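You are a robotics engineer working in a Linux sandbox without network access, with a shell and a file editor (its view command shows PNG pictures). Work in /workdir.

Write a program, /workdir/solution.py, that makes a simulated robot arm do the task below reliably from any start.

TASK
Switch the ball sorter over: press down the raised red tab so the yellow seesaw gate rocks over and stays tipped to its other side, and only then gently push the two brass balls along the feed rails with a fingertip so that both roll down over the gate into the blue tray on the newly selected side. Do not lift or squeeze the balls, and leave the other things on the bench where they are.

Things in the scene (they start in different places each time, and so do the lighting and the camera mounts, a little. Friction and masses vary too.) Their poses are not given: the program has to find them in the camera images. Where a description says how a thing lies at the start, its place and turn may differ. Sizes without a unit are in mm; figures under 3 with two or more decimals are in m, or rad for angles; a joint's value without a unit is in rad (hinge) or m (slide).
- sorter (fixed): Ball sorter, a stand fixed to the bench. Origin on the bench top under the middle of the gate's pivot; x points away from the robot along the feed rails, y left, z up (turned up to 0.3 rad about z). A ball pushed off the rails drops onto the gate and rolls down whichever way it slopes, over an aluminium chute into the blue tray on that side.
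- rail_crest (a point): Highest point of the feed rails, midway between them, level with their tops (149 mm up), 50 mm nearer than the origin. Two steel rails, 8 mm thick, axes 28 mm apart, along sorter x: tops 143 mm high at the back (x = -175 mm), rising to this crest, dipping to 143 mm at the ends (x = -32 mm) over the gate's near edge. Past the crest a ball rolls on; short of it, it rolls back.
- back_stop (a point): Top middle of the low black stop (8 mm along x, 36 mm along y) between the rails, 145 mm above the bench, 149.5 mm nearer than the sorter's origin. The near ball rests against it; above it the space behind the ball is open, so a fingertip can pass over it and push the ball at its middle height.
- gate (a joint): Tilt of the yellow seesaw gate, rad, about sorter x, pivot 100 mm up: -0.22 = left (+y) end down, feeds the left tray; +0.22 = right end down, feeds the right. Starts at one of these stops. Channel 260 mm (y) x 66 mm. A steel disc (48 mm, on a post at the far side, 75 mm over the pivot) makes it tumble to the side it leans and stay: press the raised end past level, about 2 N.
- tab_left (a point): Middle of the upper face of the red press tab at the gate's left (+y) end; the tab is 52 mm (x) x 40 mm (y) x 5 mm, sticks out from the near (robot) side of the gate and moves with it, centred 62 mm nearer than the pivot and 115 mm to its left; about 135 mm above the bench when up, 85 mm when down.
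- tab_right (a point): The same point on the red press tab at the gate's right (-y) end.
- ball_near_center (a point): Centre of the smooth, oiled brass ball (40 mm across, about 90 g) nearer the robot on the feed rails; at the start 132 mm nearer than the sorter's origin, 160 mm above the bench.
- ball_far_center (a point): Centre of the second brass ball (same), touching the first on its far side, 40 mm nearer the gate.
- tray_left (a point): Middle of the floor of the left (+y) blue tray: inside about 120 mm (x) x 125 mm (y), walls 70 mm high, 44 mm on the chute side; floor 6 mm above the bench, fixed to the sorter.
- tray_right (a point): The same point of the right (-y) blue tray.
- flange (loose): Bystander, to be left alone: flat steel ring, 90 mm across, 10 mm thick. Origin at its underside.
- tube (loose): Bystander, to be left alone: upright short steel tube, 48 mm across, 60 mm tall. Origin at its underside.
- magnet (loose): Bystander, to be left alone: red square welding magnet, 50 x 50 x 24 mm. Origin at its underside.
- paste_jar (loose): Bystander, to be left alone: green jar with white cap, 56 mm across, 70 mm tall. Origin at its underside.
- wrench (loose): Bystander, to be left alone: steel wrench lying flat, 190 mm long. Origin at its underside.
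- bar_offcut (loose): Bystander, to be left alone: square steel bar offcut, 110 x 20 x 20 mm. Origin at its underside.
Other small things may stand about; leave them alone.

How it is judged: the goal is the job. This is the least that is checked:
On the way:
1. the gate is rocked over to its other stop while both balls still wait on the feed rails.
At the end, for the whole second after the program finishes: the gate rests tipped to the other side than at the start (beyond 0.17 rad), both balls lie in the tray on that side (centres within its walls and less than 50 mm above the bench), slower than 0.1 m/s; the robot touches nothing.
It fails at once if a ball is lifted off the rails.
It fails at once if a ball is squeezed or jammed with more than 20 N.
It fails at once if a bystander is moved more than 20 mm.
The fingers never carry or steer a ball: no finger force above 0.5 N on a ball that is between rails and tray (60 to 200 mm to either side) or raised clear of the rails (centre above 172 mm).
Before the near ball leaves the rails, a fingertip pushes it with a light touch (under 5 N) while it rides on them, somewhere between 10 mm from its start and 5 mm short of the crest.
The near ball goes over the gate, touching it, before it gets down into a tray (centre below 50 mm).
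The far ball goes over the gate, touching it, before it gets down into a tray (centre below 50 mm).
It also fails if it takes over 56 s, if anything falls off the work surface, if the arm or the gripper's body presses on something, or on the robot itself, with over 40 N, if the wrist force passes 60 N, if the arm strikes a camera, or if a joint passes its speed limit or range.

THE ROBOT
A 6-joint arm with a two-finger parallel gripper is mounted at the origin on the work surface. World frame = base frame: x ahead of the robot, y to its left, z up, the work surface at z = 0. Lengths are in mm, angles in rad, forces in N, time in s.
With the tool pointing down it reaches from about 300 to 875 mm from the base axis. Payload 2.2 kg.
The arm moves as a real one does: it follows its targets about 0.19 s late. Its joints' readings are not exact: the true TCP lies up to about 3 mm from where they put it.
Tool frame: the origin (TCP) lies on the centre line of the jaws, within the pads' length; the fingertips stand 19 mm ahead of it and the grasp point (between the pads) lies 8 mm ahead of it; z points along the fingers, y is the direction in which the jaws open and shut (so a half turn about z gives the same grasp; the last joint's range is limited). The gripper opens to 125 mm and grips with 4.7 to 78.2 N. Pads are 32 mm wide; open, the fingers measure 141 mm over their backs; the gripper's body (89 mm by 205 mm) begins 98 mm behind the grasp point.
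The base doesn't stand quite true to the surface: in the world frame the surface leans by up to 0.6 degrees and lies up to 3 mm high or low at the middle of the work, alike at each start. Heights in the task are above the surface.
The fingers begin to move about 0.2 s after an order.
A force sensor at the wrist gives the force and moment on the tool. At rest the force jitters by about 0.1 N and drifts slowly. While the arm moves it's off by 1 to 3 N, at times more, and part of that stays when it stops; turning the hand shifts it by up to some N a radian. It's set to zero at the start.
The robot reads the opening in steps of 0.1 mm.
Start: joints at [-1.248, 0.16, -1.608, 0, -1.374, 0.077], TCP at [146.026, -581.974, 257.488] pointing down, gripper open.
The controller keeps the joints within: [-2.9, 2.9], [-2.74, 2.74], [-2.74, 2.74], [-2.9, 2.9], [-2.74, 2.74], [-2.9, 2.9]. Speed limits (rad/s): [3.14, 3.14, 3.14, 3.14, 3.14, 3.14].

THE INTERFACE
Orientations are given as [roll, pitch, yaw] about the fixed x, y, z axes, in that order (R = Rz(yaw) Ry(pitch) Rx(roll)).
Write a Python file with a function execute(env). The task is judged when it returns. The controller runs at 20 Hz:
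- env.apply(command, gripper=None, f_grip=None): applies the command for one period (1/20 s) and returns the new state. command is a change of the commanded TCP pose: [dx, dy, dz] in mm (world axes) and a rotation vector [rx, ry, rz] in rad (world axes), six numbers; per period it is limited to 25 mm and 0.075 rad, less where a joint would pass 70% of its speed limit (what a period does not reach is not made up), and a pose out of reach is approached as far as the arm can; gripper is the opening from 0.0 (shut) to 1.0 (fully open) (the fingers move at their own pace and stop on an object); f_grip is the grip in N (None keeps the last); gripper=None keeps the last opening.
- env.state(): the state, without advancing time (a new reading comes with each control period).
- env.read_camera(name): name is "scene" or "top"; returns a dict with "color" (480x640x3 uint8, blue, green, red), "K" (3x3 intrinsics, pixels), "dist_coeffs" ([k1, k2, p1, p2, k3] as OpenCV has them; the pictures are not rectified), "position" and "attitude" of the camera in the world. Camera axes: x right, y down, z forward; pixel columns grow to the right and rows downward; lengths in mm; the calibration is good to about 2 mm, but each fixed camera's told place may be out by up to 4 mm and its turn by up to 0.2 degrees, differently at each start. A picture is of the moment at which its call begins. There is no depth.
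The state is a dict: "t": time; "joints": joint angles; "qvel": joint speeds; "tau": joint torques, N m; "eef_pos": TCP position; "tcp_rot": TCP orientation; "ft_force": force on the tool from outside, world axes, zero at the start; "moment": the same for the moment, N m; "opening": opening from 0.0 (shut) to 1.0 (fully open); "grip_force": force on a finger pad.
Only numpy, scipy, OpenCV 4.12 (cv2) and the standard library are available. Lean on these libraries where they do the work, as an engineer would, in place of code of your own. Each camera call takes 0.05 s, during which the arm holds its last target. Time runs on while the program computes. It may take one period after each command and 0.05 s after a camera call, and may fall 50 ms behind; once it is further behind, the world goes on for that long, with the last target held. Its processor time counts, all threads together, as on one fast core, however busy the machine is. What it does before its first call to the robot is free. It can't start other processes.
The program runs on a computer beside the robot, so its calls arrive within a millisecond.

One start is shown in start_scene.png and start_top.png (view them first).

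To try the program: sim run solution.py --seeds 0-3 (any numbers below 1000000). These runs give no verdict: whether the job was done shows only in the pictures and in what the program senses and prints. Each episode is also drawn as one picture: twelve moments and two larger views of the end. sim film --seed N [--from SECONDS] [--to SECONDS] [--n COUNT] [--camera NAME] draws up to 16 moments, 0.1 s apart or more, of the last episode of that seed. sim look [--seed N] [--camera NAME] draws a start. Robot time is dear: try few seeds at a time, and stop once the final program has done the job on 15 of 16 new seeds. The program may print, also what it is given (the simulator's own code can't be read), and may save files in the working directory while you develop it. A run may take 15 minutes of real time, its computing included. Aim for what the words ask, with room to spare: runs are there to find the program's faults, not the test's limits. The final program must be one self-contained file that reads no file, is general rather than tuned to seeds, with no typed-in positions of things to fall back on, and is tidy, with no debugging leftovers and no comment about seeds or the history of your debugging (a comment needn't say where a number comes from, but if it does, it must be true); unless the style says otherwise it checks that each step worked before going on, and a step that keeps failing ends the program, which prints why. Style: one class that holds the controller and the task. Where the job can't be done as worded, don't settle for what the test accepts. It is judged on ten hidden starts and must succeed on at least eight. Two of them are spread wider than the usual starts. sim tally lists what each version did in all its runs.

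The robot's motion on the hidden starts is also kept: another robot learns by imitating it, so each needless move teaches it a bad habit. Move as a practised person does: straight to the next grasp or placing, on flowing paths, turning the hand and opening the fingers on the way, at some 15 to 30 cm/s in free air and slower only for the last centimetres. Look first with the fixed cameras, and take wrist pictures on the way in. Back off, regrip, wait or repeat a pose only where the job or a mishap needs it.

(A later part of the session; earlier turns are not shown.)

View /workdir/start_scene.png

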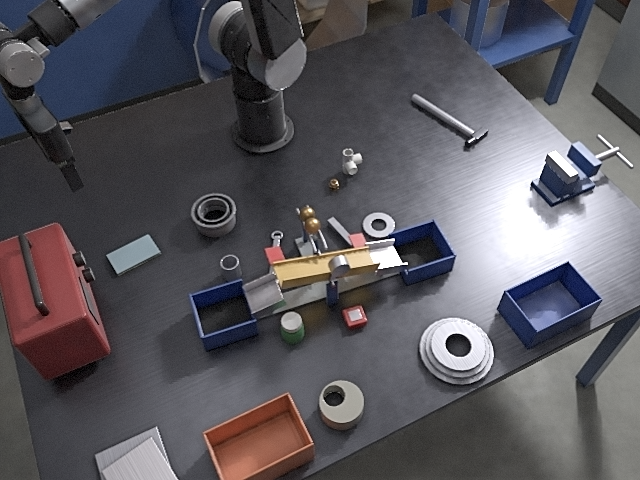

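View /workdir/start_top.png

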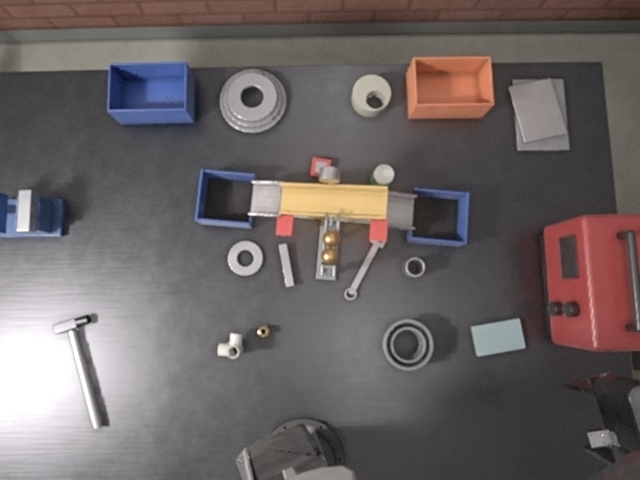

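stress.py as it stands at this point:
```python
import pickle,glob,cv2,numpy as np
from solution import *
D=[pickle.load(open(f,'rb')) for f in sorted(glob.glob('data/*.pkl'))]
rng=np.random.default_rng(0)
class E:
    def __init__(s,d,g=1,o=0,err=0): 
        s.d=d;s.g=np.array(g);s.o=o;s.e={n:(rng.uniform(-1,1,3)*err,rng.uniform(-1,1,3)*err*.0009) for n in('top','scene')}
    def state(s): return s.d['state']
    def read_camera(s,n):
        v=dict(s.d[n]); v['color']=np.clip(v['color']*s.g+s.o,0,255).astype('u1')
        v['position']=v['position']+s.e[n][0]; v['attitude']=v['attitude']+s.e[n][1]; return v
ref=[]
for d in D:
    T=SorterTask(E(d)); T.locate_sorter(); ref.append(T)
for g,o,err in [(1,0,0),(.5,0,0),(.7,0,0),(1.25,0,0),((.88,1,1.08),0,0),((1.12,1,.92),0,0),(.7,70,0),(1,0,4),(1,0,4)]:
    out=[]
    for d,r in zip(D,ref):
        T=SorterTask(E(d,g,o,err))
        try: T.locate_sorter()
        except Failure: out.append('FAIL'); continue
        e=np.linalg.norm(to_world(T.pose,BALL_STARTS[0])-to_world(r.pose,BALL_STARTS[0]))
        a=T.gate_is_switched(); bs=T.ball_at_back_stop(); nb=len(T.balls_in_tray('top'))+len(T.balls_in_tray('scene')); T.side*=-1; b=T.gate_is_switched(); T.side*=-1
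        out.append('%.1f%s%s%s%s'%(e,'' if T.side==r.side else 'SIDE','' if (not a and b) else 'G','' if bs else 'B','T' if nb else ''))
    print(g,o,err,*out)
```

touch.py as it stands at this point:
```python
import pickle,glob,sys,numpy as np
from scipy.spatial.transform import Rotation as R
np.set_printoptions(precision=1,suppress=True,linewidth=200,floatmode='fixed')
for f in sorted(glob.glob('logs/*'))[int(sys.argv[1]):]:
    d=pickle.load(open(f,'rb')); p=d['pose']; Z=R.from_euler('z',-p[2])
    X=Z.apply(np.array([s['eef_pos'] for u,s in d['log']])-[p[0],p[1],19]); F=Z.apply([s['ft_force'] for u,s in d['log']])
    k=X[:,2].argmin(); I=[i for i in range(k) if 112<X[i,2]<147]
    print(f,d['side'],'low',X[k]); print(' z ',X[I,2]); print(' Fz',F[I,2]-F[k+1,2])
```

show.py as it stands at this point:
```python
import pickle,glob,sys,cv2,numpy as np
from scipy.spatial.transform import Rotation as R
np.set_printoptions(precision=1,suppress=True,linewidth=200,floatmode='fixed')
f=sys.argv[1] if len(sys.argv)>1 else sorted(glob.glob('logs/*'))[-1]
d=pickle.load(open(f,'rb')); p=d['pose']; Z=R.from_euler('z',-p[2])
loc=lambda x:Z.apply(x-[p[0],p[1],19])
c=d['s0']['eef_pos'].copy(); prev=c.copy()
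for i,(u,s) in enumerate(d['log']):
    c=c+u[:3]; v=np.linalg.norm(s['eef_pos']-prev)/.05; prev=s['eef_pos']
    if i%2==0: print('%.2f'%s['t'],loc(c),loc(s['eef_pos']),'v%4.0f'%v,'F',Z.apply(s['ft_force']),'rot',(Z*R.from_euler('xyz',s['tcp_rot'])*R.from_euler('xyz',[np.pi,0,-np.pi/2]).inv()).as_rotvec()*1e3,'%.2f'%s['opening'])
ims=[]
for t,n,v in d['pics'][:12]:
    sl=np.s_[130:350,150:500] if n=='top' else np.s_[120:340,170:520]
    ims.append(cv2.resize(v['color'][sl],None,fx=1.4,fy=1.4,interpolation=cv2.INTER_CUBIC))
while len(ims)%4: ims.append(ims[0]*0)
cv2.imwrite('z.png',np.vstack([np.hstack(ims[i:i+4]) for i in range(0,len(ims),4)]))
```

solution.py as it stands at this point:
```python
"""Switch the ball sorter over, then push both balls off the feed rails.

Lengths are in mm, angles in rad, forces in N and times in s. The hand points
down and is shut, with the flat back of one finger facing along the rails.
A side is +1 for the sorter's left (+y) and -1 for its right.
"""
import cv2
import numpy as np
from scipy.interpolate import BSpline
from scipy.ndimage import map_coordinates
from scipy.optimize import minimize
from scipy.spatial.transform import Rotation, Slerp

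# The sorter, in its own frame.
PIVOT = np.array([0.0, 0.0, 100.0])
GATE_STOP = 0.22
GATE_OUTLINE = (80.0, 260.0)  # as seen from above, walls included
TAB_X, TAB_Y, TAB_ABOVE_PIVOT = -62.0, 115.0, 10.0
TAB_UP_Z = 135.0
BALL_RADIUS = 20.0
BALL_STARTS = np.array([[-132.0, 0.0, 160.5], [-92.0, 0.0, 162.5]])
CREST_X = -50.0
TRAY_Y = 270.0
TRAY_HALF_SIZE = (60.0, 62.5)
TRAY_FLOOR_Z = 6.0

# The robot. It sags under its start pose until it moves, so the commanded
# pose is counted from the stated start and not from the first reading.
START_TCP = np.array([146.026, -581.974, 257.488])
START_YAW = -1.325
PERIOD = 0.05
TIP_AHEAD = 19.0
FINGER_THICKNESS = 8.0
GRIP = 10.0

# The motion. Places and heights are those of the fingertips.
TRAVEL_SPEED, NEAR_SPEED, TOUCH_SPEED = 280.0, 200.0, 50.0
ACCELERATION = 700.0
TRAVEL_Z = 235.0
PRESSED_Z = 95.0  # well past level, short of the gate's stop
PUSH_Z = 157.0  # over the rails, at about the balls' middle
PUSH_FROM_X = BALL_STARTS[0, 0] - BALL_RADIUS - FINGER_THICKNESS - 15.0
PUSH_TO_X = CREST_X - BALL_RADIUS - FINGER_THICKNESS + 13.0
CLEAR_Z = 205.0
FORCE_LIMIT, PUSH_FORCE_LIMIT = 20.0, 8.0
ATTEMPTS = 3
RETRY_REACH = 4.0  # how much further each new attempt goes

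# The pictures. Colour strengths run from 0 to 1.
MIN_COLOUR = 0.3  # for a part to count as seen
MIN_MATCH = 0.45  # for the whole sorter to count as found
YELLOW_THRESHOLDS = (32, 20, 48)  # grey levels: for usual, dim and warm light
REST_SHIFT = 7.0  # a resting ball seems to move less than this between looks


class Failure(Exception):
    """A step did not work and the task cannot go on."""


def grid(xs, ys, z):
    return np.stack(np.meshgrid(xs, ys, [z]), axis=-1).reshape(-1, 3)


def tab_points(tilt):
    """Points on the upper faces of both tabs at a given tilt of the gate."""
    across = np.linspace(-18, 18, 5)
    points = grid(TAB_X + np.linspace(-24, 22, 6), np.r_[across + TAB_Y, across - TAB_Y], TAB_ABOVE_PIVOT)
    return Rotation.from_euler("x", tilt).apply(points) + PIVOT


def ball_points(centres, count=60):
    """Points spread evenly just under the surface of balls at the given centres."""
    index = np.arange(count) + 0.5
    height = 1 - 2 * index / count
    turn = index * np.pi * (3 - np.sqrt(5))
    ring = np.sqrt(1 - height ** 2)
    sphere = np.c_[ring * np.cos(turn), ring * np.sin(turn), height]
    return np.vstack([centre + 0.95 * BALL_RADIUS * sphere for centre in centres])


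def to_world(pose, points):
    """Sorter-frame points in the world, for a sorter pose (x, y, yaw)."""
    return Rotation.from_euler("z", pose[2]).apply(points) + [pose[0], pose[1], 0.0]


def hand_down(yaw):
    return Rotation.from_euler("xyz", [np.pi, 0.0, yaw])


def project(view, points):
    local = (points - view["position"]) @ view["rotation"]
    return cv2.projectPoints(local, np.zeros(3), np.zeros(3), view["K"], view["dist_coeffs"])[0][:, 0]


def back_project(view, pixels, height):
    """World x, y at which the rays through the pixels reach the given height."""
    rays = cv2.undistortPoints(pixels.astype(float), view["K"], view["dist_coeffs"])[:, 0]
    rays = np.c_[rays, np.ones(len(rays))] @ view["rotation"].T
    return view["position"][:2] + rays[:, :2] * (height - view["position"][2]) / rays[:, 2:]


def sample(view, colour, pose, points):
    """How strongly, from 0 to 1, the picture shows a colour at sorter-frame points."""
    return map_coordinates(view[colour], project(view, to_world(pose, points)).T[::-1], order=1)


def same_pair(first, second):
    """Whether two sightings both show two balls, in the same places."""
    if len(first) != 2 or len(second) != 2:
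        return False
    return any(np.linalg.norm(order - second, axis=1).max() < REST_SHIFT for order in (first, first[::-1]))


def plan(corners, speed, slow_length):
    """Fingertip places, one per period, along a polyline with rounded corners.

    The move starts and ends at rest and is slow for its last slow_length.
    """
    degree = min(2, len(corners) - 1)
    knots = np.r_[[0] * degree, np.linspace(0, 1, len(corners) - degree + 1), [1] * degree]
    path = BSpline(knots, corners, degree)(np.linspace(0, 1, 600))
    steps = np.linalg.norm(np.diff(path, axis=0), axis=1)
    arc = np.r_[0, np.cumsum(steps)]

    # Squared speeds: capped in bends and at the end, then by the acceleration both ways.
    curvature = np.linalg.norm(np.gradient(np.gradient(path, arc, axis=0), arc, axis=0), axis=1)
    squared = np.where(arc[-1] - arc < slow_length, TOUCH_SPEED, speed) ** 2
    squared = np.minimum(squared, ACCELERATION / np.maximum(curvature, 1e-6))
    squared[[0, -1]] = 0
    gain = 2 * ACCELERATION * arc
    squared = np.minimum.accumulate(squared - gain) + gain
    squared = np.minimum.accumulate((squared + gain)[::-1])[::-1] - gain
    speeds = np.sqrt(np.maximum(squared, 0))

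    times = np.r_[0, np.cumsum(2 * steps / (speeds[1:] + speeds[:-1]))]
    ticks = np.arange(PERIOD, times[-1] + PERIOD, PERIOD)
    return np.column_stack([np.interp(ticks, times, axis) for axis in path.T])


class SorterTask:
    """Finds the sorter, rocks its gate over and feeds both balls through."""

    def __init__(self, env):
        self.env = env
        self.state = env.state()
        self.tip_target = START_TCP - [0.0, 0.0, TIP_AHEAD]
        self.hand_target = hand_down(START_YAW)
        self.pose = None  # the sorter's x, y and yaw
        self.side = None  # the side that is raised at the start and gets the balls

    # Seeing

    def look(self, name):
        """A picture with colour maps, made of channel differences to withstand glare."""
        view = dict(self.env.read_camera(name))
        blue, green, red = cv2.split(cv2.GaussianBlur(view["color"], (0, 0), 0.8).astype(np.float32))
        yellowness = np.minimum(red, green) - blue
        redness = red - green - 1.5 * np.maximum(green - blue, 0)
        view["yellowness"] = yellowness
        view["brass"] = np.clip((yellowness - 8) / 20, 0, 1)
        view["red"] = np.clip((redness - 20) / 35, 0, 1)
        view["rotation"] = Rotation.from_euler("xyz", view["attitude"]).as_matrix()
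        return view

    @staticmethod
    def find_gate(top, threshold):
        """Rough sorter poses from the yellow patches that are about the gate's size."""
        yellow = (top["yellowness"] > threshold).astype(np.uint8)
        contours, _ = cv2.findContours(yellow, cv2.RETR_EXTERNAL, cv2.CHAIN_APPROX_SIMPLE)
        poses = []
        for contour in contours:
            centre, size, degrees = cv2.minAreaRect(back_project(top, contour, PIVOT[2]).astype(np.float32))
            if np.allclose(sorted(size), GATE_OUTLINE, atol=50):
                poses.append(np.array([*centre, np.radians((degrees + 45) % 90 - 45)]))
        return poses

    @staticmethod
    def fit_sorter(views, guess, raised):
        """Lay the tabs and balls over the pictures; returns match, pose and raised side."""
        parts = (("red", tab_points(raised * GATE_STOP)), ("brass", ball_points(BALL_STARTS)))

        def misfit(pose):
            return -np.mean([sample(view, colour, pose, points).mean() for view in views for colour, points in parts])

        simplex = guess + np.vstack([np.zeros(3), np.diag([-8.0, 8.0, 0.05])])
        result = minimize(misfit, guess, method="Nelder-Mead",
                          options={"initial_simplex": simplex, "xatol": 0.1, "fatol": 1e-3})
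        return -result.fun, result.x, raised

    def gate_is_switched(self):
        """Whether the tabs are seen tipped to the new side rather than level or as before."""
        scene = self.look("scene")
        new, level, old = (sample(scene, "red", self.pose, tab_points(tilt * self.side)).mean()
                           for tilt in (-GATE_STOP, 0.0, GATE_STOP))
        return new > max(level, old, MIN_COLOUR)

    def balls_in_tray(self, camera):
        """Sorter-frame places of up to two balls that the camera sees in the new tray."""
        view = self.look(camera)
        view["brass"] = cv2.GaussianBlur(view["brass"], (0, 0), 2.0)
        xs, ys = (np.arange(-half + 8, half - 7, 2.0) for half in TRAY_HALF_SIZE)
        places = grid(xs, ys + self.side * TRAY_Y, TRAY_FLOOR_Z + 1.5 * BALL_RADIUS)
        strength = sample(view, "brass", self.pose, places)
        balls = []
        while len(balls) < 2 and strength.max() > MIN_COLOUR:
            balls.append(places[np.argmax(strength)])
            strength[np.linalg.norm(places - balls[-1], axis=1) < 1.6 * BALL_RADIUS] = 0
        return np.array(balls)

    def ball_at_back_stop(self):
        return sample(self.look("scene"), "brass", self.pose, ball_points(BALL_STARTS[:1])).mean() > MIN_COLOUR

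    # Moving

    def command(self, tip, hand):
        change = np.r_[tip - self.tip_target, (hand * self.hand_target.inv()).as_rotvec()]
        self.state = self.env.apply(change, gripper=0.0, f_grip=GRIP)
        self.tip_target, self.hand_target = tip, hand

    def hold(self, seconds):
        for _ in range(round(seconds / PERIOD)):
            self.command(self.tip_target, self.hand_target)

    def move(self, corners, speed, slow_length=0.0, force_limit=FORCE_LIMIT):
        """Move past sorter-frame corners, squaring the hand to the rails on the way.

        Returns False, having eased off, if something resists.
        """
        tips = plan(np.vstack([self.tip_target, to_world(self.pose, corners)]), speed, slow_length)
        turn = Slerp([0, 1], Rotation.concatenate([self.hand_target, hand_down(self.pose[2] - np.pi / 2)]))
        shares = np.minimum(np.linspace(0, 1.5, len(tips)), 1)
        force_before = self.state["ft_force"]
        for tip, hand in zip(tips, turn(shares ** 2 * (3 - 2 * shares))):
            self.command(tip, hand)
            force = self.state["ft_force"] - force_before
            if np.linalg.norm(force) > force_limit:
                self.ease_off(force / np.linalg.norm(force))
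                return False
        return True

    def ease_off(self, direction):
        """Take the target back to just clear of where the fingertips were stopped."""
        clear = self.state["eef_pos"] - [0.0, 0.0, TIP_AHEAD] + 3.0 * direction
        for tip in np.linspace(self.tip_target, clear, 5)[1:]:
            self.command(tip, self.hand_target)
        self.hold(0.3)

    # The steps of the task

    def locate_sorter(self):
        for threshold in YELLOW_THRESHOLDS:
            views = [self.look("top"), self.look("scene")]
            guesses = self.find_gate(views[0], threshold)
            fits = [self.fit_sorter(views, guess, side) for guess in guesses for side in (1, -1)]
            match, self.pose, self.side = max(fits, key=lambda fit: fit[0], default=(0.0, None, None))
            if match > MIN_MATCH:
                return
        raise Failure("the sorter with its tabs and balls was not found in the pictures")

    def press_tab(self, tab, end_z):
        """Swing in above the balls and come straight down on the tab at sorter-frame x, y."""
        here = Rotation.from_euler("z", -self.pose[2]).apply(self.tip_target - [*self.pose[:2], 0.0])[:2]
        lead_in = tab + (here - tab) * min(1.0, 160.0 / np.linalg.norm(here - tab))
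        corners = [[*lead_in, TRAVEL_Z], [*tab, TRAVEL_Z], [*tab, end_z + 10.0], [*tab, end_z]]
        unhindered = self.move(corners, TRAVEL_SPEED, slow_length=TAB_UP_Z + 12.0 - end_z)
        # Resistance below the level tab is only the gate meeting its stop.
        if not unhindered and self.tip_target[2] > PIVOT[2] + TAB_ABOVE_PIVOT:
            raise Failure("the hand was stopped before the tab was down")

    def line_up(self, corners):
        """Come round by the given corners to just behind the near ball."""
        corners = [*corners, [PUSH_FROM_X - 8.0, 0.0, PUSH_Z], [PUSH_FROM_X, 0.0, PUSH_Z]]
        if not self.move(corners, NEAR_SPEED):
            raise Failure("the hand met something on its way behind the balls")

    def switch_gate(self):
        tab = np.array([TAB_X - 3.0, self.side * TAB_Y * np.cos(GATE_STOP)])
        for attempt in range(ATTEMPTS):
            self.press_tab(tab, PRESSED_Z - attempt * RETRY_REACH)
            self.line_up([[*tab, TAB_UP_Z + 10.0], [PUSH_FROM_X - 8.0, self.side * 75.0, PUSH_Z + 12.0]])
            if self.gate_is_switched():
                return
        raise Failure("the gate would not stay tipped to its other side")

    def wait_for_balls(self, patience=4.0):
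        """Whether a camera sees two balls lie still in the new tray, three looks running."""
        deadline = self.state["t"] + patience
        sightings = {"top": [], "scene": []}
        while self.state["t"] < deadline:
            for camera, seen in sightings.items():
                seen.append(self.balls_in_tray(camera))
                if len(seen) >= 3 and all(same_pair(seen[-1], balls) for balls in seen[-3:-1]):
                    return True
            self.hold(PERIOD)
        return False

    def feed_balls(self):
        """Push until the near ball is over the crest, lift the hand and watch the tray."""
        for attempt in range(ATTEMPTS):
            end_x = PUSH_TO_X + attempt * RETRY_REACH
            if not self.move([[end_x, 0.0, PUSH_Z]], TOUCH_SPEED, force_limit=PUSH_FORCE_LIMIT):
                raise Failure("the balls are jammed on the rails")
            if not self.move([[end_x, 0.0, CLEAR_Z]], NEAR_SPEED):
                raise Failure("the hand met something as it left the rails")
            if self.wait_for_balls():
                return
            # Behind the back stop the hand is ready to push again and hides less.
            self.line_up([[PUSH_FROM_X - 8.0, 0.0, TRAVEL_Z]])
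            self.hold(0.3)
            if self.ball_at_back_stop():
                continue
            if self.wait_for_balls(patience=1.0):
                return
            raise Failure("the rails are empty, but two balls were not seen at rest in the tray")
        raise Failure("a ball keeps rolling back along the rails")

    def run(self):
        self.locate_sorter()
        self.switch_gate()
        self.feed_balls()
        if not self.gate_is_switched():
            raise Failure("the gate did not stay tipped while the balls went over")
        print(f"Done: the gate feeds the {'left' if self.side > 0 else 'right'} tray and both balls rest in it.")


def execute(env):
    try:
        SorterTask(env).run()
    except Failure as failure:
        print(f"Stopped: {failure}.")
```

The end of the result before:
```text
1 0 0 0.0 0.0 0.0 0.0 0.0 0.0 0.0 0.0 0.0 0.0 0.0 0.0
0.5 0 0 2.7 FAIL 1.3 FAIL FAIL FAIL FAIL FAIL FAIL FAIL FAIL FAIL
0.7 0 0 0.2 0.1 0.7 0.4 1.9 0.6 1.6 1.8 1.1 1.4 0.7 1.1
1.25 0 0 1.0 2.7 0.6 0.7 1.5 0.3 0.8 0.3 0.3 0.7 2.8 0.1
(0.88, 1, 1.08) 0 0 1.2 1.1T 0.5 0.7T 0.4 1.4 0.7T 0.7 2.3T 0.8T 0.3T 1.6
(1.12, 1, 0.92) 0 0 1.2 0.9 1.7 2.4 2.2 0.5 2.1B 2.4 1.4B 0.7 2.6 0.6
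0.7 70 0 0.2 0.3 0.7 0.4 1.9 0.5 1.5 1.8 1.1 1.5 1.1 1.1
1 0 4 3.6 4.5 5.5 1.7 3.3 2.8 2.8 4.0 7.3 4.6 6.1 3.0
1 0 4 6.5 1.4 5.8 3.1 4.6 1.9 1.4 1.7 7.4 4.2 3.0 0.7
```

```bash
cd /workdir; sed -i 's/^MIN_MATCH = 0.45/MIN_MATCH = 0.3/' solution.py; python3 stress.py | head -3
sed -e 's/PRESSED_Z - attempt \* RETRY_REACH/(PRESSED_Z if attempt else 122.0)/' -e 's/end_x = PUSH_TO_X + attempt \* RETRY_REACH/end_x = PUSH_TO_X if attempt else -100.0/' solution.py | cat - wrap.txt > recover.py; sim run recover.py --seeds 5-6; python3 touch.py -2
```

```text
1 0 0 0.0 0.0 0.0 0.0 0.0 0.0 0.0 0.0 0.0 0.0 0.0 0.0
0.5 0 0 2.7 1.2G 1.3 1.0 4.3 1.0 1.9GB 2.0B 1.3B 1.6 FAIL 4.2
0.7 0 0 0.2 0.1 0.7 0.4 1.9 0.6 1.6 1.8 1.1 1.4 0.7 1.1
seed 5: ran (22.21 s, 0.26 s of it while the program computed)
  peaks (forces smoothed over 0.04 s; joint_speed as a share of its limit): {'wrist_N': 2.06, 'joint_speed': 0.28}
  printed:
    Done: the gate feeds the right tray and both balls rest in it.
    logs/1799215707367718519.pkl [ 5.81061310e+02  1.13462125e+02 -1.31498813e-01] -1
seed 6: stopped at 26.35 s: the program stopped with an error, or used up its computing time (26.35 s, 0.05 s of it while the program computed)
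  peaks (forces smoothed over 0.04 s; joint_speed as a share of its limit): {'wrist_N': 2.15, 'joint_speed': 0.28}
  printed:
    Traceback (most recent call last):
      File "/workdir/recover.py", line 350, in execute
        pickle.dump(dict(log=e.log,pics=e.pics,s0=s0,pose=e.task.pose,side=e.task.side),open(f,'wb'))
        ~~~~~~~~~~~^^^^^^^^^^^^^^^^^^^^^^^^^^^^^^^^^^^^^^^^^^^^^^^^^^^^^^^^^^^^^^^^^^^^^^^^^^^^^^^^^^
    OSError: [Errno 27] File too large
    Done: the gate feeds the left tray and both balls rest in it.
    logs/1799215728095712403.pkl [ 5.81208558e+02  3.01921501e+01 -7.97307900e-02] 1
seed 5 drawn, picture: /workdir/pics/film_19_5.png
seed 6 drawn, picture: /workdir/pics/film_19_6.png
2 run
logs/1799215707367718519.pkl -1 low [ -65.7 -112.3   96.1]
 z  [144.6 141.9 139.1 136.5 134.0 131.3 128.6 126.1 124.3 123.5 123.8 125.2 128.2 132.7 137.8 142.3 146.2 144.9 142.0 139.3 136.5 134.1 131.4 128.6 125.9 123.2 120.6 118.0 115.4 112.8]
 Fz [ 0.1 -0.2 -0.1  0.6  1.4  1.7  1.7  0.8 -0.4  0.0  0.6 -0.2  0.2  1.2  1.6  0.6  0.3  0.5  0.7  0.6  2.5  2.0  2.3  1.3  1.4  1.5  0.7  0.7  0.5  0.3]
Traceback (most recent call last):
  File "/workdir/touch.py", line 5, in <module>
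    d=pickle.load(open(f,'rb')); p=d['pose']; Z=R.from_euler('z',-p[2])
_pickle.UnpicklingError: pickle data was truncated
```

View /workdir/pics/film_19_6.png

```bash
cd /workdir; rm logs/1799215728095712403.pkl; python3 show.py logs/1799215707367718519.pkl | awk 'NR%3==0' | cut -c1-100
```

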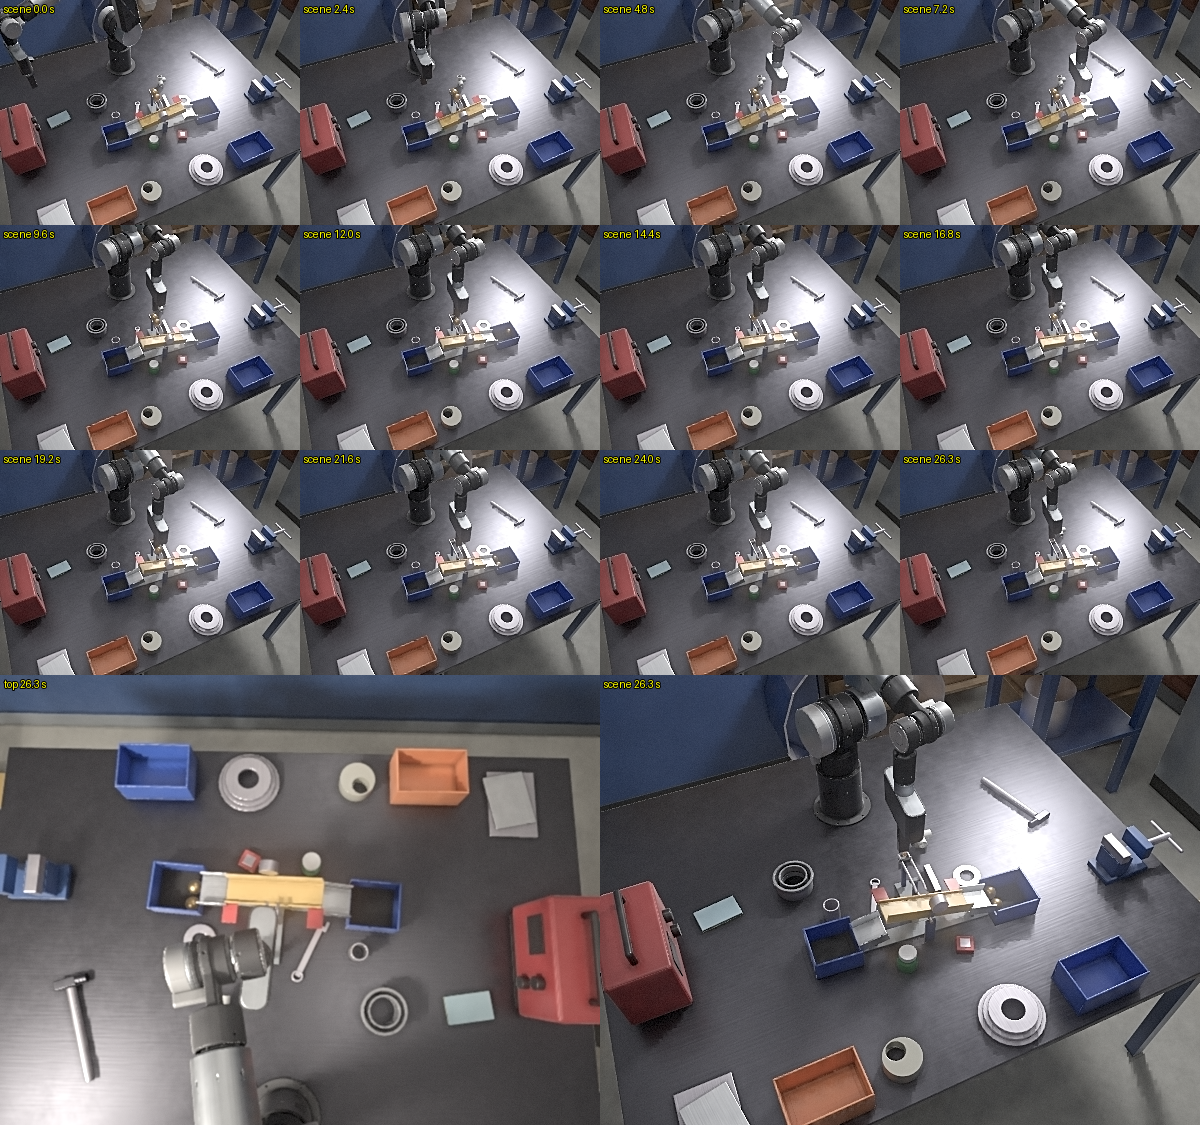

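```text
0.61 [-332.8 -721.5  232.7] [-340.0 -740.0  235.8] v  42 F [-0.6 -1.1  0.6] rot [  5.8   0.5 373.8] 
0.91 [-302.6 -651.7  232.2] [-319.7 -698.5  238.0] v 237 F [-0.3  0.1 -0.8] rot [  1.5  -0.0 356.0] 
1.21 [-269.1 -574.6  231.7] [-286.7 -624.2  238.5] v 277 F [-1.6  1.2  1.3] rot [ -0.3  -0.9 315.1] 
1.51 [-235.7 -497.5  231.1] [-252.8 -547.9  238.3] v 280 F [ 0.5 -1.2  0.8] rot [ -2.7  -3.1 255.8] 
1.81 [-202.3 -420.5  230.6] [-219.5 -470.9  237.8] v 280 F [ 0.1 -1.1  0.2] rot [ -2.6  -4.3 188.1] 
2.11 [-168.9 -343.4  230.1] [-186.2 -393.9  237.3] v 280 F [1.9 0.3 0.1] rot [ -1.8  -5.2 120.6] 0.0
2.41 [-135.4 -266.4  229.7] [-154.8 -316.5  236.0] v 277 F [-1.0 -2.4 -0.8] rot [ 0.2 -2.5 61.8] 0.0
2.71 [-102.0 -189.3  229.4] [-122.2 -239.9  235.5] v 278 F [1.5 1.0 0.5] rot [ 0.7 -0.9 20.0] 0.00
3.01 [ -73.1 -122.5  214.1] [ -88.8 -163.8  232.7] v 271 F [ 2.1 -0.8  0.9] rot [ 1.0 -1.7  3.9] 0.0
3.31 [ -66.5 -107.3  163.8] [ -67.7 -117.8  202.9] v 168 F [0.9 0.6 2.8] rot [ 1.5 -2.8  2.5] 0.00
3.61 [ -66.5 -107.3  135.9] [ -65.9 -112.5  155.0] v 112 F [-0.0  0.8 -0.6] rot [ 0.4  1.2 -0.4] 0.0
3.91 [ -66.5 -107.3  120.9] [ -64.5 -112.4  136.5] v  53 F [ 0.8 -0.8  0.3] rot [-0.2 -1.3 -0.1] 0.0
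4.21 [ -68.2 -106.8  124.0] [ -65.3 -112.6  123.5] v  18 F [ 1.4 -0.1 -0.2] rot [-0.7  0.9  0.0] 0.0
4.51 [-112.0  -92.9  148.3] [ -81.0 -106.7  142.3] v 167 F [0.5 0.5 0.4] rot [-0.1 -2.1 -0.9] 0.00
4.81 [-165.6  -68.9  158.4] [-132.4  -89.2  160.1] v 199 F [-0.7 -0.1 -1.2] rot [ 0.6 -3.2 -0.2] 0.0
5.11 [-184.2  -20.5  155.4] [-174.9  -54.9  166.2] v 169 F [0.4 1.4 0.3] rot [ 1.9 -4.7  0.6] 0.00
5.41 [-176.5    4.9  151.4] [-180.6  -10.2  159.1] v 122 F [ 1.2  2.0 -0.6] rot [ 0.3 -0.1  2.9] 0.0
5.76 [-173.7    2.1  182.5] [-175.4   -1.2  163.9] v  69 F [ 0.5  0.3 -1.3] rot [-1.2  2.0 -0.8] 0.0
6.06 [-144.0  -28.2  225.2] [-161.7  -11.1  210.8] v 193 F [0.4 0.5 0.9] rot [ 2.0 -3.0  3.1] 0.00
6.36 [-89.4 -84.0 221.2] [-117.9  -55.3  234.7] v 261 F [ 2.4  0.5 -0.2] rot [ 1.7 -4.4  1.3] 0.00
6.66 [ -66.8 -107.0  173.9] [ -75.6 -100.5  212.0] v 194 F [3.8 0.2 1.9] rot [-0.1 -1.2 -2.3] 0.00
6.96 [ -66.5 -107.3  138.4] [ -65.0 -111.6  161.3] v 144 F [ 1.4  0.1 -2.0] rot [-0.3  1.0 -0.8] 0.0
7.26 [ -66.5 -107.3  123.4] [ -64.3 -111.8  139.3] v  56 F [ 1.1 -0.7  0.3] rot [ 0.3 -1.5  0.6] 0.0
7.56 [ -66.5 -107.3  108.4] [ -64.6 -112.3  123.2] v  54 F [ 0.8 -0.6  1.2] rot [-0.3 -0.7  0.3] 0.0
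7.86 [ -66.5 -107.3   93.4] [ -65.0 -112.2  107.8] v  50 F [ 1.0 -0.7  0.2] rot [-0.1  0.2  0.1] 0.0
8.16 [ -66.8 -107.2   97.2] [ -65.7 -112.3   96.1] v  11 F [ 0.7  0.3 -0.6] rot [-0.3  1.8 -0.1] 0.0
8.46 [-93.2 -98.9 139.4] [ -72.0 -111.1  121.0] v 170 F [ 2.2  0.7 -1.1] rot [-0.0  0.4 -2.7] 0.00
8.76 [-147.4  -80.2  155.6] [-111.1  -96.5  156.0] v 197 F [3.2 0.1 1.5] rot [ 2.2 -6.5 -2.2] 0.00
9.06 [-183.7  -40.6  158.5] [-162.3  -70.1  167.1] v 190 F [-0.2 -0.8  0.6] rot [ 3.1 -6.7 -2.2] 0.0
9.36 [-179.2    3.6  151.6] [-181.2  -24.5  162.8] v 162 F [0.8 1.4 0.3] rot [ 1.9 -2.4 -0.1] 0.00
9.71 [-168.2    4.9  151.4] [-174.2   -1.3  157.4] v  28 F [ 1.4 -0.1  0.3] rot [-0.1  0.5 -0.4] 0.0
10.01 [-153.2    4.9  151.4] [-160.8    0.2  157.0] v  49 F [0.7 0.3 0.5] rot [0.1 0.3 0.1] 0.00
10.31 [-138.2    4.9  151.4] [-145.7    0.1  156.9] v  50 F [0.3 0.6 0.1] rot [ 0.1  0.5 -0.3] 0.00
10.61 [-123.2    4.9  151.4] [-130.7    0.1  156.9] v  50 F [ 0.4  0.5 -0.2] rot [ 0.1  0.4 -0.2] 0.
10.91 [-108.2    4.9  151.4] [-115.6    0.0  156.9] v  51 F [0.1 0.0 0.2] rot [-0.1  0.1 -0.0] 0.00
11.21 [-101.5    4.9  154.9] [-102.0   -0.1  156.9] v  29 F [ 1.5 -0.1 -0.4] rot [-0.1 -0.1 -0.4] 0.
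11.51 [-101.5    4.9  194.0] [-100.4   -0.1  176.0] v 143 F [ 0.8  0.4 -1.0] rot [-0.7  1.4  0.1] 0.
12.11 [-101.5    4.9  199.4] [-100.2   -0.2  204.4] v   9 F [ 1.3  0.3 -0.1] rot [-0.4  0.8 -0.1] 0.
13.01 [-101.5    4.9  199.4] [-100.0   -0.1  205.0] v   0 F [ 0.8  0.0 -0.2] rot [-0.0 -0.0 -0.1] 0.
13.91 [-101.5    4.9  199.4] [-100.0   -0.1  205.0] v   0 F [ 0.9  0.0 -0.0] rot [-0.0 -0.0 -0.1] 0.
14.81 [-101.5    4.9  199.4] [-100.0   -0.1  205.0] v   0 F [ 0.8  0.0 -0.2] rot [-0.0 -0.0 -0.1] 0.
15.71 [-101.5    4.9  199.4] [-100.0   -0.1  205.0] v   0 F [ 0.8  0.0 -0.2] rot [-0.0 -0.0 -0.1] 0.
16.01 [-131.5    4.9  208.6] [-106.1   -0.3  208.6] v  82 F [ 1.6 -0.2 -0.2] rot [ 0.9 -1.9 -2.2] 0.
16.31 [-179.5    4.9  205.3] [-152.9    0.5  218.7] v 174 F [ 0.8 -0.4  0.8] rot [ 2.0 -3.3 -0.2] 0.
16.61 [-182.5    4.9  161.1] [-180.0    0.5  195.9] v 151 F [ 1.5  0.1 -0.8] rot [ 1.9 -2.9  0.8] 0.
16.91 [-176.5    4.9  151.4] [-177.6    0.1  159.7] v  54 F [ 1.1  0.1 -1.0] rot [-1.4  2.3  0.6] 0.
17.26 [-173.2    4.9  151.4] [-174.8    0.2  157.5] v   2 F [0.9 0.2 0.4] rot [ 0.3 -0.6  0.3] 0.00
17.56 [-158.2    4.9  151.4] [-165.7   -0.2  156.6] v  51 F [ 0.4 -0.4  0.9] rot [-0.4  0.5  0.0] 0.
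17.86 [-143.2    4.9  151.4] [-150.7   -0.1  156.8] v  50 F [ 0.5 -0.9 -0.8] rot [-0.3  0.4 -0.2] 0.
18.16 [-128.2    4.9  151.4] [-135.7   -0.0  156.9] v  50 F [ 0.3 -0.1  0.7] rot [-0.2  0.2 -0.0] 0.
18.46 [-113.2    4.9  151.4] [-120.7   -0.0  156.9] v  50 F [1.4 0.2 0.3] rot [-0.2  0.2  0.0] 0.00
18.76 [-98.2   4.9 151.4] [-105.7   -0.0  156.9] v  50 F [ 1.2 -0.4 -0.0] rot [-0.1  0.2  0.0] 0.00
19.06 [-83.2   4.9 151.4] [-90.7  -0.0 156.9] v  50 F [0.4 0.5 0.1] rot [-0.2  0.2  0.0] 0.00
19.36 [-68.2   4.9 151.4] [-75.6   0.0 156.9] v  51 F [ 1.1  1.0 -0.1] rot [-0.0 -0.1  0.0] 0.00
19.66 [-66.5   4.9 165.4] [-65.6  -0.0 158.0] v  21 F [ 1.0  1.0 -0.7] rot [ 0.0 -0.1 -0.3] 0.00
19.96 [-66.5   4.9 199.2] [-63.9   0.6 190.9] v 144 F [ 0.1 -0.6  0.2] rot [ 1.1 -2.6  0.3] 0.00
20.76 [-66.5   4.9 199.4] [-65.0  -0.1 204.9] v   3 F [ 1.1 -0.0 -0.0] rot [-0.1  0.2 -0.2] 0.00
```

```bash
cd /workdir; cat > ed.py <<'E'
s=open('solution.py').read()
def rep(a,b):
    global s
    assert s.count(a)==1,a
    s=s.replace(a,b)
def between(a,b,new):
    global s
    i=s.index(a); j=s.index(b,i); s=s[:i]+new+s[j:]
rep("CLEAR_Z = 205.0\n","CLEAR_Z = 210.0\nASIDE_Y = 60.0  # away from the tray, so that the wrist does not hide it\n")
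between("    def feed_balls","    def run",'''    def feed_balls(self):
        """Push until the near ball is over the crest, withdraw and watch the tray."""
        for attempt in range(ATTEMPTS):
            if attempt:
                self.line_up([[SWING_X, 0.0, CLEAR_Z]])
            end_x = PUSH_TO_X + attempt * RETRY_REACH
            if not self.move([[end_x, 0.0, PUSH_Z]], TOUCH_SPEED, force_limit=PUSH_FORCE_LIMIT):
                raise Failure("the balls are jammed on the rails")
            if not self.move([[end_x, 0.0, CLEAR_Z], [PUSH_FROM_X, -self.side * ASIDE_Y, CLEAR_Z]], NEAR_SPEED):
                raise Failure("the hand met something as it left the rails")
            if self.wait_for_balls():
                return
            if not self.ball_at_back_stop():
                raise Failure("the rails are empty, but two balls were not seen at rest in the tray")
        raise Failure("a ball keeps rolling back along the rails")

''')
s=s.replace("PUSH_FROM_X - 8.0","SWING_X")
rep("PUSH_TO_X = ","SWING_X = PUSH_FROM_X - 8.0  # the curve that leads in behind the balls\nPUSH_TO_X = ")
rep("def wait_for_balls(self, patience=4.0):","def wait_for_balls(self):")
rep('self.state["t"] + patience','self.state["t"] + SETTLING_TIME')
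rep("ATTEMPTS = 3\n","SETTLING_TIME = 3.0  # the longest wait for the balls to lie still\nATTEMPTS = 3\n")
open('solution.py','w').write(s)
E
python3 ed.py; cat solution.py; sim run solution.py --seeds 100-103
```

```text
"""Switch the ball sorter over, then push both balls off the feed rails.

Lengths are in mm, angles in rad, forces in N and times in s. The hand points
down and is shut, with the flat back of one finger facing along the rails.
A side is +1 for the sorter's left (+y) and -1 for its right.
"""
import cv2
import numpy as np
from scipy.interpolate import BSpline
from scipy.ndimage import map_coordinates
from scipy.optimize import minimize
from scipy.spatial.transform import Rotation, Slerp

# The sorter, in its own frame.
PIVOT = np.array([0.0, 0.0, 100.0])
GATE_STOP = 0.22
GATE_OUTLINE = (80.0, 260.0)  # as seen from above, walls included
TAB_X, TAB_Y, TAB_ABOVE_PIVOT = -62.0, 115.0, 10.0
TAB_UP_Z = 135.0
BALL_RADIUS = 20.0
BALL_STARTS = np.array([[-132.0, 0.0, 160.5], [-92.0, 0.0, 162.5]])
CREST_X = -50.0
TRAY_Y = 270.0
TRAY_HALF_SIZE = (60.0, 62.5)
TRAY_FLOOR_Z = 6.0

# The robot. It sags under its start pose until it moves, so the commanded
# pose is counted from the stated start and not from the first reading.
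START_TCP = np.array([146.026, -581.974, 257.488])
START_YAW = -1.325
PERIOD = 0.05
TIP_AHEAD = 19.0
FINGER_THICKNESS = 8.0
GRIP = 10.0

# The motion. Places and heights are those of the fingertips.
TRAVEL_SPEED, NEAR_SPEED, TOUCH_SPEED = 280.0, 200.0, 50.0
ACCELERATION = 700.0
TRAVEL_Z = 235.0
PRESSED_Z = 95.0  # well past level, short of the gate's stop
PUSH_Z = 157.0  # over the rails, at about the balls' middle
PUSH_FROM_X = BALL_STARTS[0, 0] - BALL_RADIUS - FINGER_THICKNESS - 15.0
SWING_X = PUSH_FROM_X - 8.0  # the curve that leads in behind the balls
PUSH_TO_X = CREST_X - BALL_RADIUS - FINGER_THICKNESS + 13.0
CLEAR_Z = 210.0
ASIDE_Y = 60.0  # away from the tray, so that the wrist does not hide it
FORCE_LIMIT, PUSH_FORCE_LIMIT = 20.0, 8.0
SETTLING_TIME = 3.0  # the longest wait for the balls to lie still
ATTEMPTS = 3
RETRY_REACH = 4.0  # how much further each new attempt goes

# The pictures. Colour strengths run from 0 to 1.
MIN_COLOUR = 0.3  # for a part to count as seen
MIN_MATCH = 0.3  # for the whole sorter to count as found
YELLOW_THRESHOLDS = (32, 20, 48)  # grey levels: for usual, dim and warm light
REST_SHIFT = 7.0  # a resting ball seems to move less than this between looks


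class Failure(Exception):
    """A step did not work and the task cannot go on."""


def grid(xs, ys, z):
    return np.stack(np.meshgrid(xs, ys, [z]), axis=-1).reshape(-1, 3)


def tab_points(tilt):
    """Points on the upper faces of both tabs at a given tilt of the gate."""
    across = np.linspace(-18, 18, 5)
    points = grid(TAB_X + np.linspace(-24, 22, 6), np.r_[across + TAB_Y, across - TAB_Y], TAB_ABOVE_PIVOT)
    return Rotation.from_euler("x", tilt).apply(points) + PIVOT


def ball_points(centres, count=60):
    """Points spread evenly just under the surface of balls at the given centres."""
    index = np.arange(count) + 0.5
    height = 1 - 2 * index / count
    turn = index * np.pi * (3 - np.sqrt(5))
    ring = np.sqrt(1 - height ** 2)
    sphere = np.c_[ring * np.cos(turn), ring * np.sin(turn), height]
    return np.vstack([centre + 0.95 * BALL_RADIUS * sphere for centre in centres])


def to_world(pose, points):
    """Sorter-frame points in the world, for a sorter pose (x, y, yaw)."""
    return Rotation.from_euler("z", pose[2]).apply(points) + [pose[0], pose[1], 0.0]


def hand_down(yaw):
    return Rotation.from_euler("xyz", [np.pi, 0.0, yaw])


def project(view, points):
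    local = (points - view["position"]) @ view["rotation"]
    return cv2.projectPoints(local, np.zeros(3), np.zeros(3), view["K"], view["dist_coeffs"])[0][:, 0]


def back_project(view, pixels, height):
    """World x, y at which the rays through the pixels reach the given height."""
    rays = cv2.undistortPoints(pixels.astype(float), view["K"], view["dist_coeffs"])[:, 0]
    rays = np.c_[rays, np.ones(len(rays))] @ view["rotation"].T
    return view["position"][:2] + rays[:, :2] * (height - view["position"][2]) / rays[:, 2:]


def sample(view, colour, pose, points):
    """How strongly, from 0 to 1, the picture shows a colour at sorter-frame points."""
    return map_coordinates(view[colour], project(view, to_world(pose, points)).T[::-1], order=1)


def same_pair(first, second):
    """Whether two sightings both show two balls, in the same places."""
    if len(first) != 2 or len(second) != 2:
        return False
    return any(np.linalg.norm(order - second, axis=1).max() < REST_SHIFT for order in (first, first[::-1]))


def plan(corners, speed, slow_length):
    """Fingertip places, one per period, along a polyline with rounded corners.

    The move starts and ends at rest and is slow for its last slow_length.
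    """
    degree = min(2, len(corners) - 1)
    knots = np.r_[[0] * degree, np.linspace(0, 1, len(corners) - degree + 1), [1] * degree]
    path = BSpline(knots, corners, degree)(np.linspace(0, 1, 600))
    steps = np.linalg.norm(np.diff(path, axis=0), axis=1)
    arc = np.r_[0, np.cumsum(steps)]

    # Squared speeds: capped in bends and at the end, then by the acceleration both ways.
    curvature = np.linalg.norm(np.gradient(np.gradient(path, arc, axis=0), arc, axis=0), axis=1)
    squared = np.where(arc[-1] - arc < slow_length, TOUCH_SPEED, speed) ** 2
    squared = np.minimum(squared, ACCELERATION / np.maximum(curvature, 1e-6))
    squared[[0, -1]] = 0
    gain = 2 * ACCELERATION * arc
    squared = np.minimum.accumulate(squared - gain) + gain
    squared = np.minimum.accumulate((squared + gain)[::-1])[::-1] - gain
    speeds = np.sqrt(np.maximum(squared, 0))

    times = np.r_[0, np.cumsum(2 * steps / (speeds[1:] + speeds[:-1]))]
    ticks = np.arange(PERIOD, times[-1] + PERIOD, PERIOD)
    return np.column_stack([np.interp(ticks, times, axis) for axis in path.T])


class SorterTask:
    """Finds the sorter, rocks its gate over and feeds both balls through."""

    def __init__(self, env):
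        self.env = env
        self.state = env.state()
        self.tip_target = START_TCP - [0.0, 0.0, TIP_AHEAD]
        self.hand_target = hand_down(START_YAW)
        self.pose = None  # the sorter's x, y and yaw
        self.side = None  # the side that is raised at the start and gets the balls

    # Seeing

    def look(self, name):
        """A picture with colour maps, made of channel differences to withstand glare."""
        view = dict(self.env.read_camera(name))
        blue, green, red = cv2.split(cv2.GaussianBlur(view["color"], (0, 0), 0.8).astype(np.float32))
        yellowness = np.minimum(red, green) - blue
        redness = red - green - 1.5 * np.maximum(green - blue, 0)
        view["yellowness"] = yellowness
        view["brass"] = np.clip((yellowness - 8) / 20, 0, 1)
        view["red"] = np.clip((redness - 20) / 35, 0, 1)
        view["rotation"] = Rotation.from_euler("xyz", view["attitude"]).as_matrix()
        return view

    @staticmethod
    def find_gate(top, threshold):
        """Rough sorter poses from the yellow patches that are about the gate's size."""
        yellow = (top["yellowness"] > threshold).astype(np.uint8)
        contours, _ = cv2.findContours(yellow, cv2.RETR_EXTERNAL, cv2.CHAIN_APPROX_SIMPLE)
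        poses = []
        for contour in contours:
            centre, size, degrees = cv2.minAreaRect(back_project(top, contour, PIVOT[2]).astype(np.float32))
            if np.allclose(sorted(size), GATE_OUTLINE, atol=50):
                poses.append(np.array([*centre, np.radians((degrees + 45) % 90 - 45)]))
        return poses

    @staticmethod
    def fit_sorter(views, guess, raised):
        """Lay the tabs and balls over the pictures; returns match, pose and raised side."""
        parts = (("red", tab_points(raised * GATE_STOP)), ("brass", ball_points(BALL_STARTS)))

        def misfit(pose):
            return -np.mean([sample(view, colour, pose, points).mean() for view in views for colour, points in parts])

        simplex = guess + np.vstack([np.zeros(3), np.diag([-8.0, 8.0, 0.05])])
        result = minimize(misfit, guess, method="Nelder-Mead",
                          options={"initial_simplex": simplex, "xatol": 0.1, "fatol": 1e-3})
        return -result.fun, result.x, raised

    def gate_is_switched(self):
        """Whether the tabs are seen tipped to the new side rather than level or as before."""
        scene = self.look("scene")
        new, level, old = (sample(scene, "red", self.pose, tab_points(tilt * self.side)).mean()
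                           for tilt in (-GATE_STOP, 0.0, GATE_STOP))
        return new > max(level, old, MIN_COLOUR)

    def balls_in_tray(self, camera):
        """Sorter-frame places of up to two balls that the camera sees in the new tray."""
        view = self.look(camera)
        view["brass"] = cv2.GaussianBlur(view["brass"], (0, 0), 2.0)
        xs, ys = (np.arange(-half + 8, half - 7, 2.0) for half in TRAY_HALF_SIZE)
        places = grid(xs, ys + self.side * TRAY_Y, TRAY_FLOOR_Z + 1.5 * BALL_RADIUS)
        strength = sample(view, "brass", self.pose, places)
        balls = []
        while len(balls) < 2 and strength.max() > MIN_COLOUR:
            balls.append(places[np.argmax(strength)])
            strength[np.linalg.norm(places - balls[-1], axis=1) < 1.6 * BALL_RADIUS] = 0
        return np.array(balls)

    def ball_at_back_stop(self):
        return sample(self.look("scene"), "brass", self.pose, ball_points(BALL_STARTS[:1])).mean() > MIN_COLOUR

    # Moving

    def command(self, tip, hand):
        change = np.r_[tip - self.tip_target, (hand * self.hand_target.inv()).as_rotvec()]
        self.state = self.env.apply(change, gripper=0.0, f_grip=GRIP)
        self.tip_target, self.hand_target = tip, hand

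    def hold(self, seconds):
        for _ in range(round(seconds / PERIOD)):
            self.command(self.tip_target, self.hand_target)

    def move(self, corners, speed, slow_length=0.0, force_limit=FORCE_LIMIT):
        """Move past sorter-frame corners, squaring the hand to the rails on the way.

        Returns False, having eased off, if something resists.
        """
        tips = plan(np.vstack([self.tip_target, to_world(self.pose, corners)]), speed, slow_length)
        turn = Slerp([0, 1], Rotation.concatenate([self.hand_target, hand_down(self.pose[2] - np.pi / 2)]))
        shares = np.minimum(np.linspace(0, 1.5, len(tips)), 1)
        force_before = self.state["ft_force"]
        for tip, hand in zip(tips, turn(shares ** 2 * (3 - 2 * shares))):
            self.command(tip, hand)
            force = self.state["ft_force"] - force_before
            if np.linalg.norm(force) > force_limit:
                self.ease_off(force / np.linalg.norm(force))
                return False
        return True

    def ease_off(self, direction):
        """Take the target back to just clear of where the fingertips were stopped."""
        clear = self.state["eef_pos"] - [0.0, 0.0, TIP_AHEAD] + 3.0 * direction
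        for tip in np.linspace(self.tip_target, clear, 5)[1:]:
            self.command(tip, self.hand_target)
        self.hold(0.3)

    # The steps of the task

    def locate_sorter(self):
        for threshold in YELLOW_THRESHOLDS:
            views = [self.look("top"), self.look("scene")]
            guesses = self.find_gate(views[0], threshold)
            fits = [self.fit_sorter(views, guess, side) for guess in guesses for side in (1, -1)]
            match, self.pose, self.side = max(fits, key=lambda fit: fit[0], default=(0.0, None, None))
            if match > MIN_MATCH:
                return
        raise Failure("the sorter with its tabs and balls was not found in the pictures")

    def press_tab(self, tab, end_z):
        """Swing in above the balls and come straight down on the tab at sorter-frame x, y."""
        here = Rotation.from_euler("z", -self.pose[2]).apply(self.tip_target - [*self.pose[:2], 0.0])[:2]
        lead_in = tab + (here - tab) * min(1.0, 160.0 / np.linalg.norm(here - tab))
        corners = [[*lead_in, TRAVEL_Z], [*tab, TRAVEL_Z], [*tab, end_z + 10.0], [*tab, end_z]]
        unhindered = self.move(corners, TRAVEL_SPEED, slow_length=TAB_UP_Z + 12.0 - end_z)
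        # Resistance below the level tab is only the gate meeting its stop.
        if not unhindered and self.tip_target[2] > PIVOT[2] + TAB_ABOVE_PIVOT:
            raise Failure("the hand was stopped before the tab was down")

    def line_up(self, corners):
        """Come round by the given corners to just behind the near ball."""
        corners = [*corners, [SWING_X, 0.0, PUSH_Z], [PUSH_FROM_X, 0.0, PUSH_Z]]
        if not self.move(corners, NEAR_SPEED):
            raise Failure("the hand met something on its way behind the balls")

    def switch_gate(self):
        tab = np.array([TAB_X - 3.0, self.side * TAB_Y * np.cos(GATE_STOP)])
        for attempt in range(ATTEMPTS):
            self.press_tab(tab, PRESSED_Z - attempt * RETRY_REACH)
            self.line_up([[*tab, TAB_UP_Z + 10.0], [SWING_X, self.side * 75.0, PUSH_Z + 12.0]])
            if self.gate_is_switched():
                return
        raise Failure("the gate would not stay tipped to its other side")

    def wait_for_balls(self):
        """Whether a camera sees two balls lie still in the new tray, three looks running."""
        deadline = self.state["t"] + SETTLING_TIME
        sightings = {"top": [], "scene": []}
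        while self.state["t"] < deadline:
            for camera, seen in sightings.items():
                seen.append(self.balls_in_tray(camera))
                if len(seen) >= 3 and all(same_pair(seen[-1], balls) for balls in seen[-3:-1]):
                    return True
            self.hold(PERIOD)
        return False

    def feed_balls(self):
        """Push until the near ball is over the crest, withdraw and watch the tray."""
        for attempt in range(ATTEMPTS):
            if attempt:
                self.line_up([[SWING_X, 0.0, CLEAR_Z]])
            end_x = PUSH_TO_X + attempt * RETRY_REACH
            if not self.move([[end_x, 0.0, PUSH_Z]], TOUCH_SPEED, force_limit=PUSH_FORCE_LIMIT):
                raise Failure("the balls are jammed on the rails")
            if not self.move([[end_x, 0.0, CLEAR_Z], [PUSH_FROM_X, -self.side * ASIDE_Y, CLEAR_Z]], NEAR_SPEED):
                raise Failure("the hand met something as it left the rails")
            if self.wait_for_balls():
                return
            if not self.ball_at_back_stop():
                raise Failure("the rails are empty, but two balls were not seen at rest in the tray")
        raise Failure("a ball keeps rolling back along the rails")

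    def run(self):
        self.locate_sorter()
        self.switch_gate()
        self.feed_balls()
        if not self.gate_is_switched():
            raise Failure("the gate did not stay tipped while the balls went over")
        print(f"Done: the gate feeds the {'left' if self.side > 0 else 'right'} tray and both balls rest in it.")


def execute(env):
    try:
        SorterTask(env).run()
    except Failure as failure:
        print(f"Stopped: {failure}.")
seed 100: ran (16.39 s, 0.39 s of it while the program computed)
  peaks (forces smoothed over 0.04 s; joint_speed as a share of its limit): {'wrist_N': 2.05, 'joint_speed': 0.27}
  printed:
    Stopped: the gate would not stay tipped to its other side.
seed 101: ran (10.85 s, 0.4 s of it while the program computed)
  peaks (forces smoothed over 0.04 s; joint_speed as a share of its limit): {'wrist_N': 2.0, 'joint_speed': 0.22}
  printed:
    Done: the gate feeds the right tray and both balls rest in it.
seed 102: ran (11.91 s, 0.21 s of it while the program computed)
  peaks (forces smoothed over 0.04 s; joint_speed as a share of its limit): {'wrist_N': 2.32, 'joint_speed': 0.28}
  printed:
    Done: the gate feeds the left tray and both balls rest in it.
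seed 103: ran (11.63 s, 0.38 s of it while the program computed)
  peaks (forces smoothed over 0.04 s; joint_speed as a share of its limit): {'wrist_N': 2.53, 'joint_speed': 0.24}
  printed:
    Done: the gate feeds the left tray and both balls rest in it.
seed 100 drawn, picture: /workdir/pics/film_23_100.png
seed 101 drawn, picture: /workdir/pics/film_23_101.png
seed 102 drawn, picture: /workdir/pics/film_23_102.png
seed 103 drawn, picture: /workdir/pics/film_23_103.png
4 run
```

View /workdir/pics/film_23_100.png

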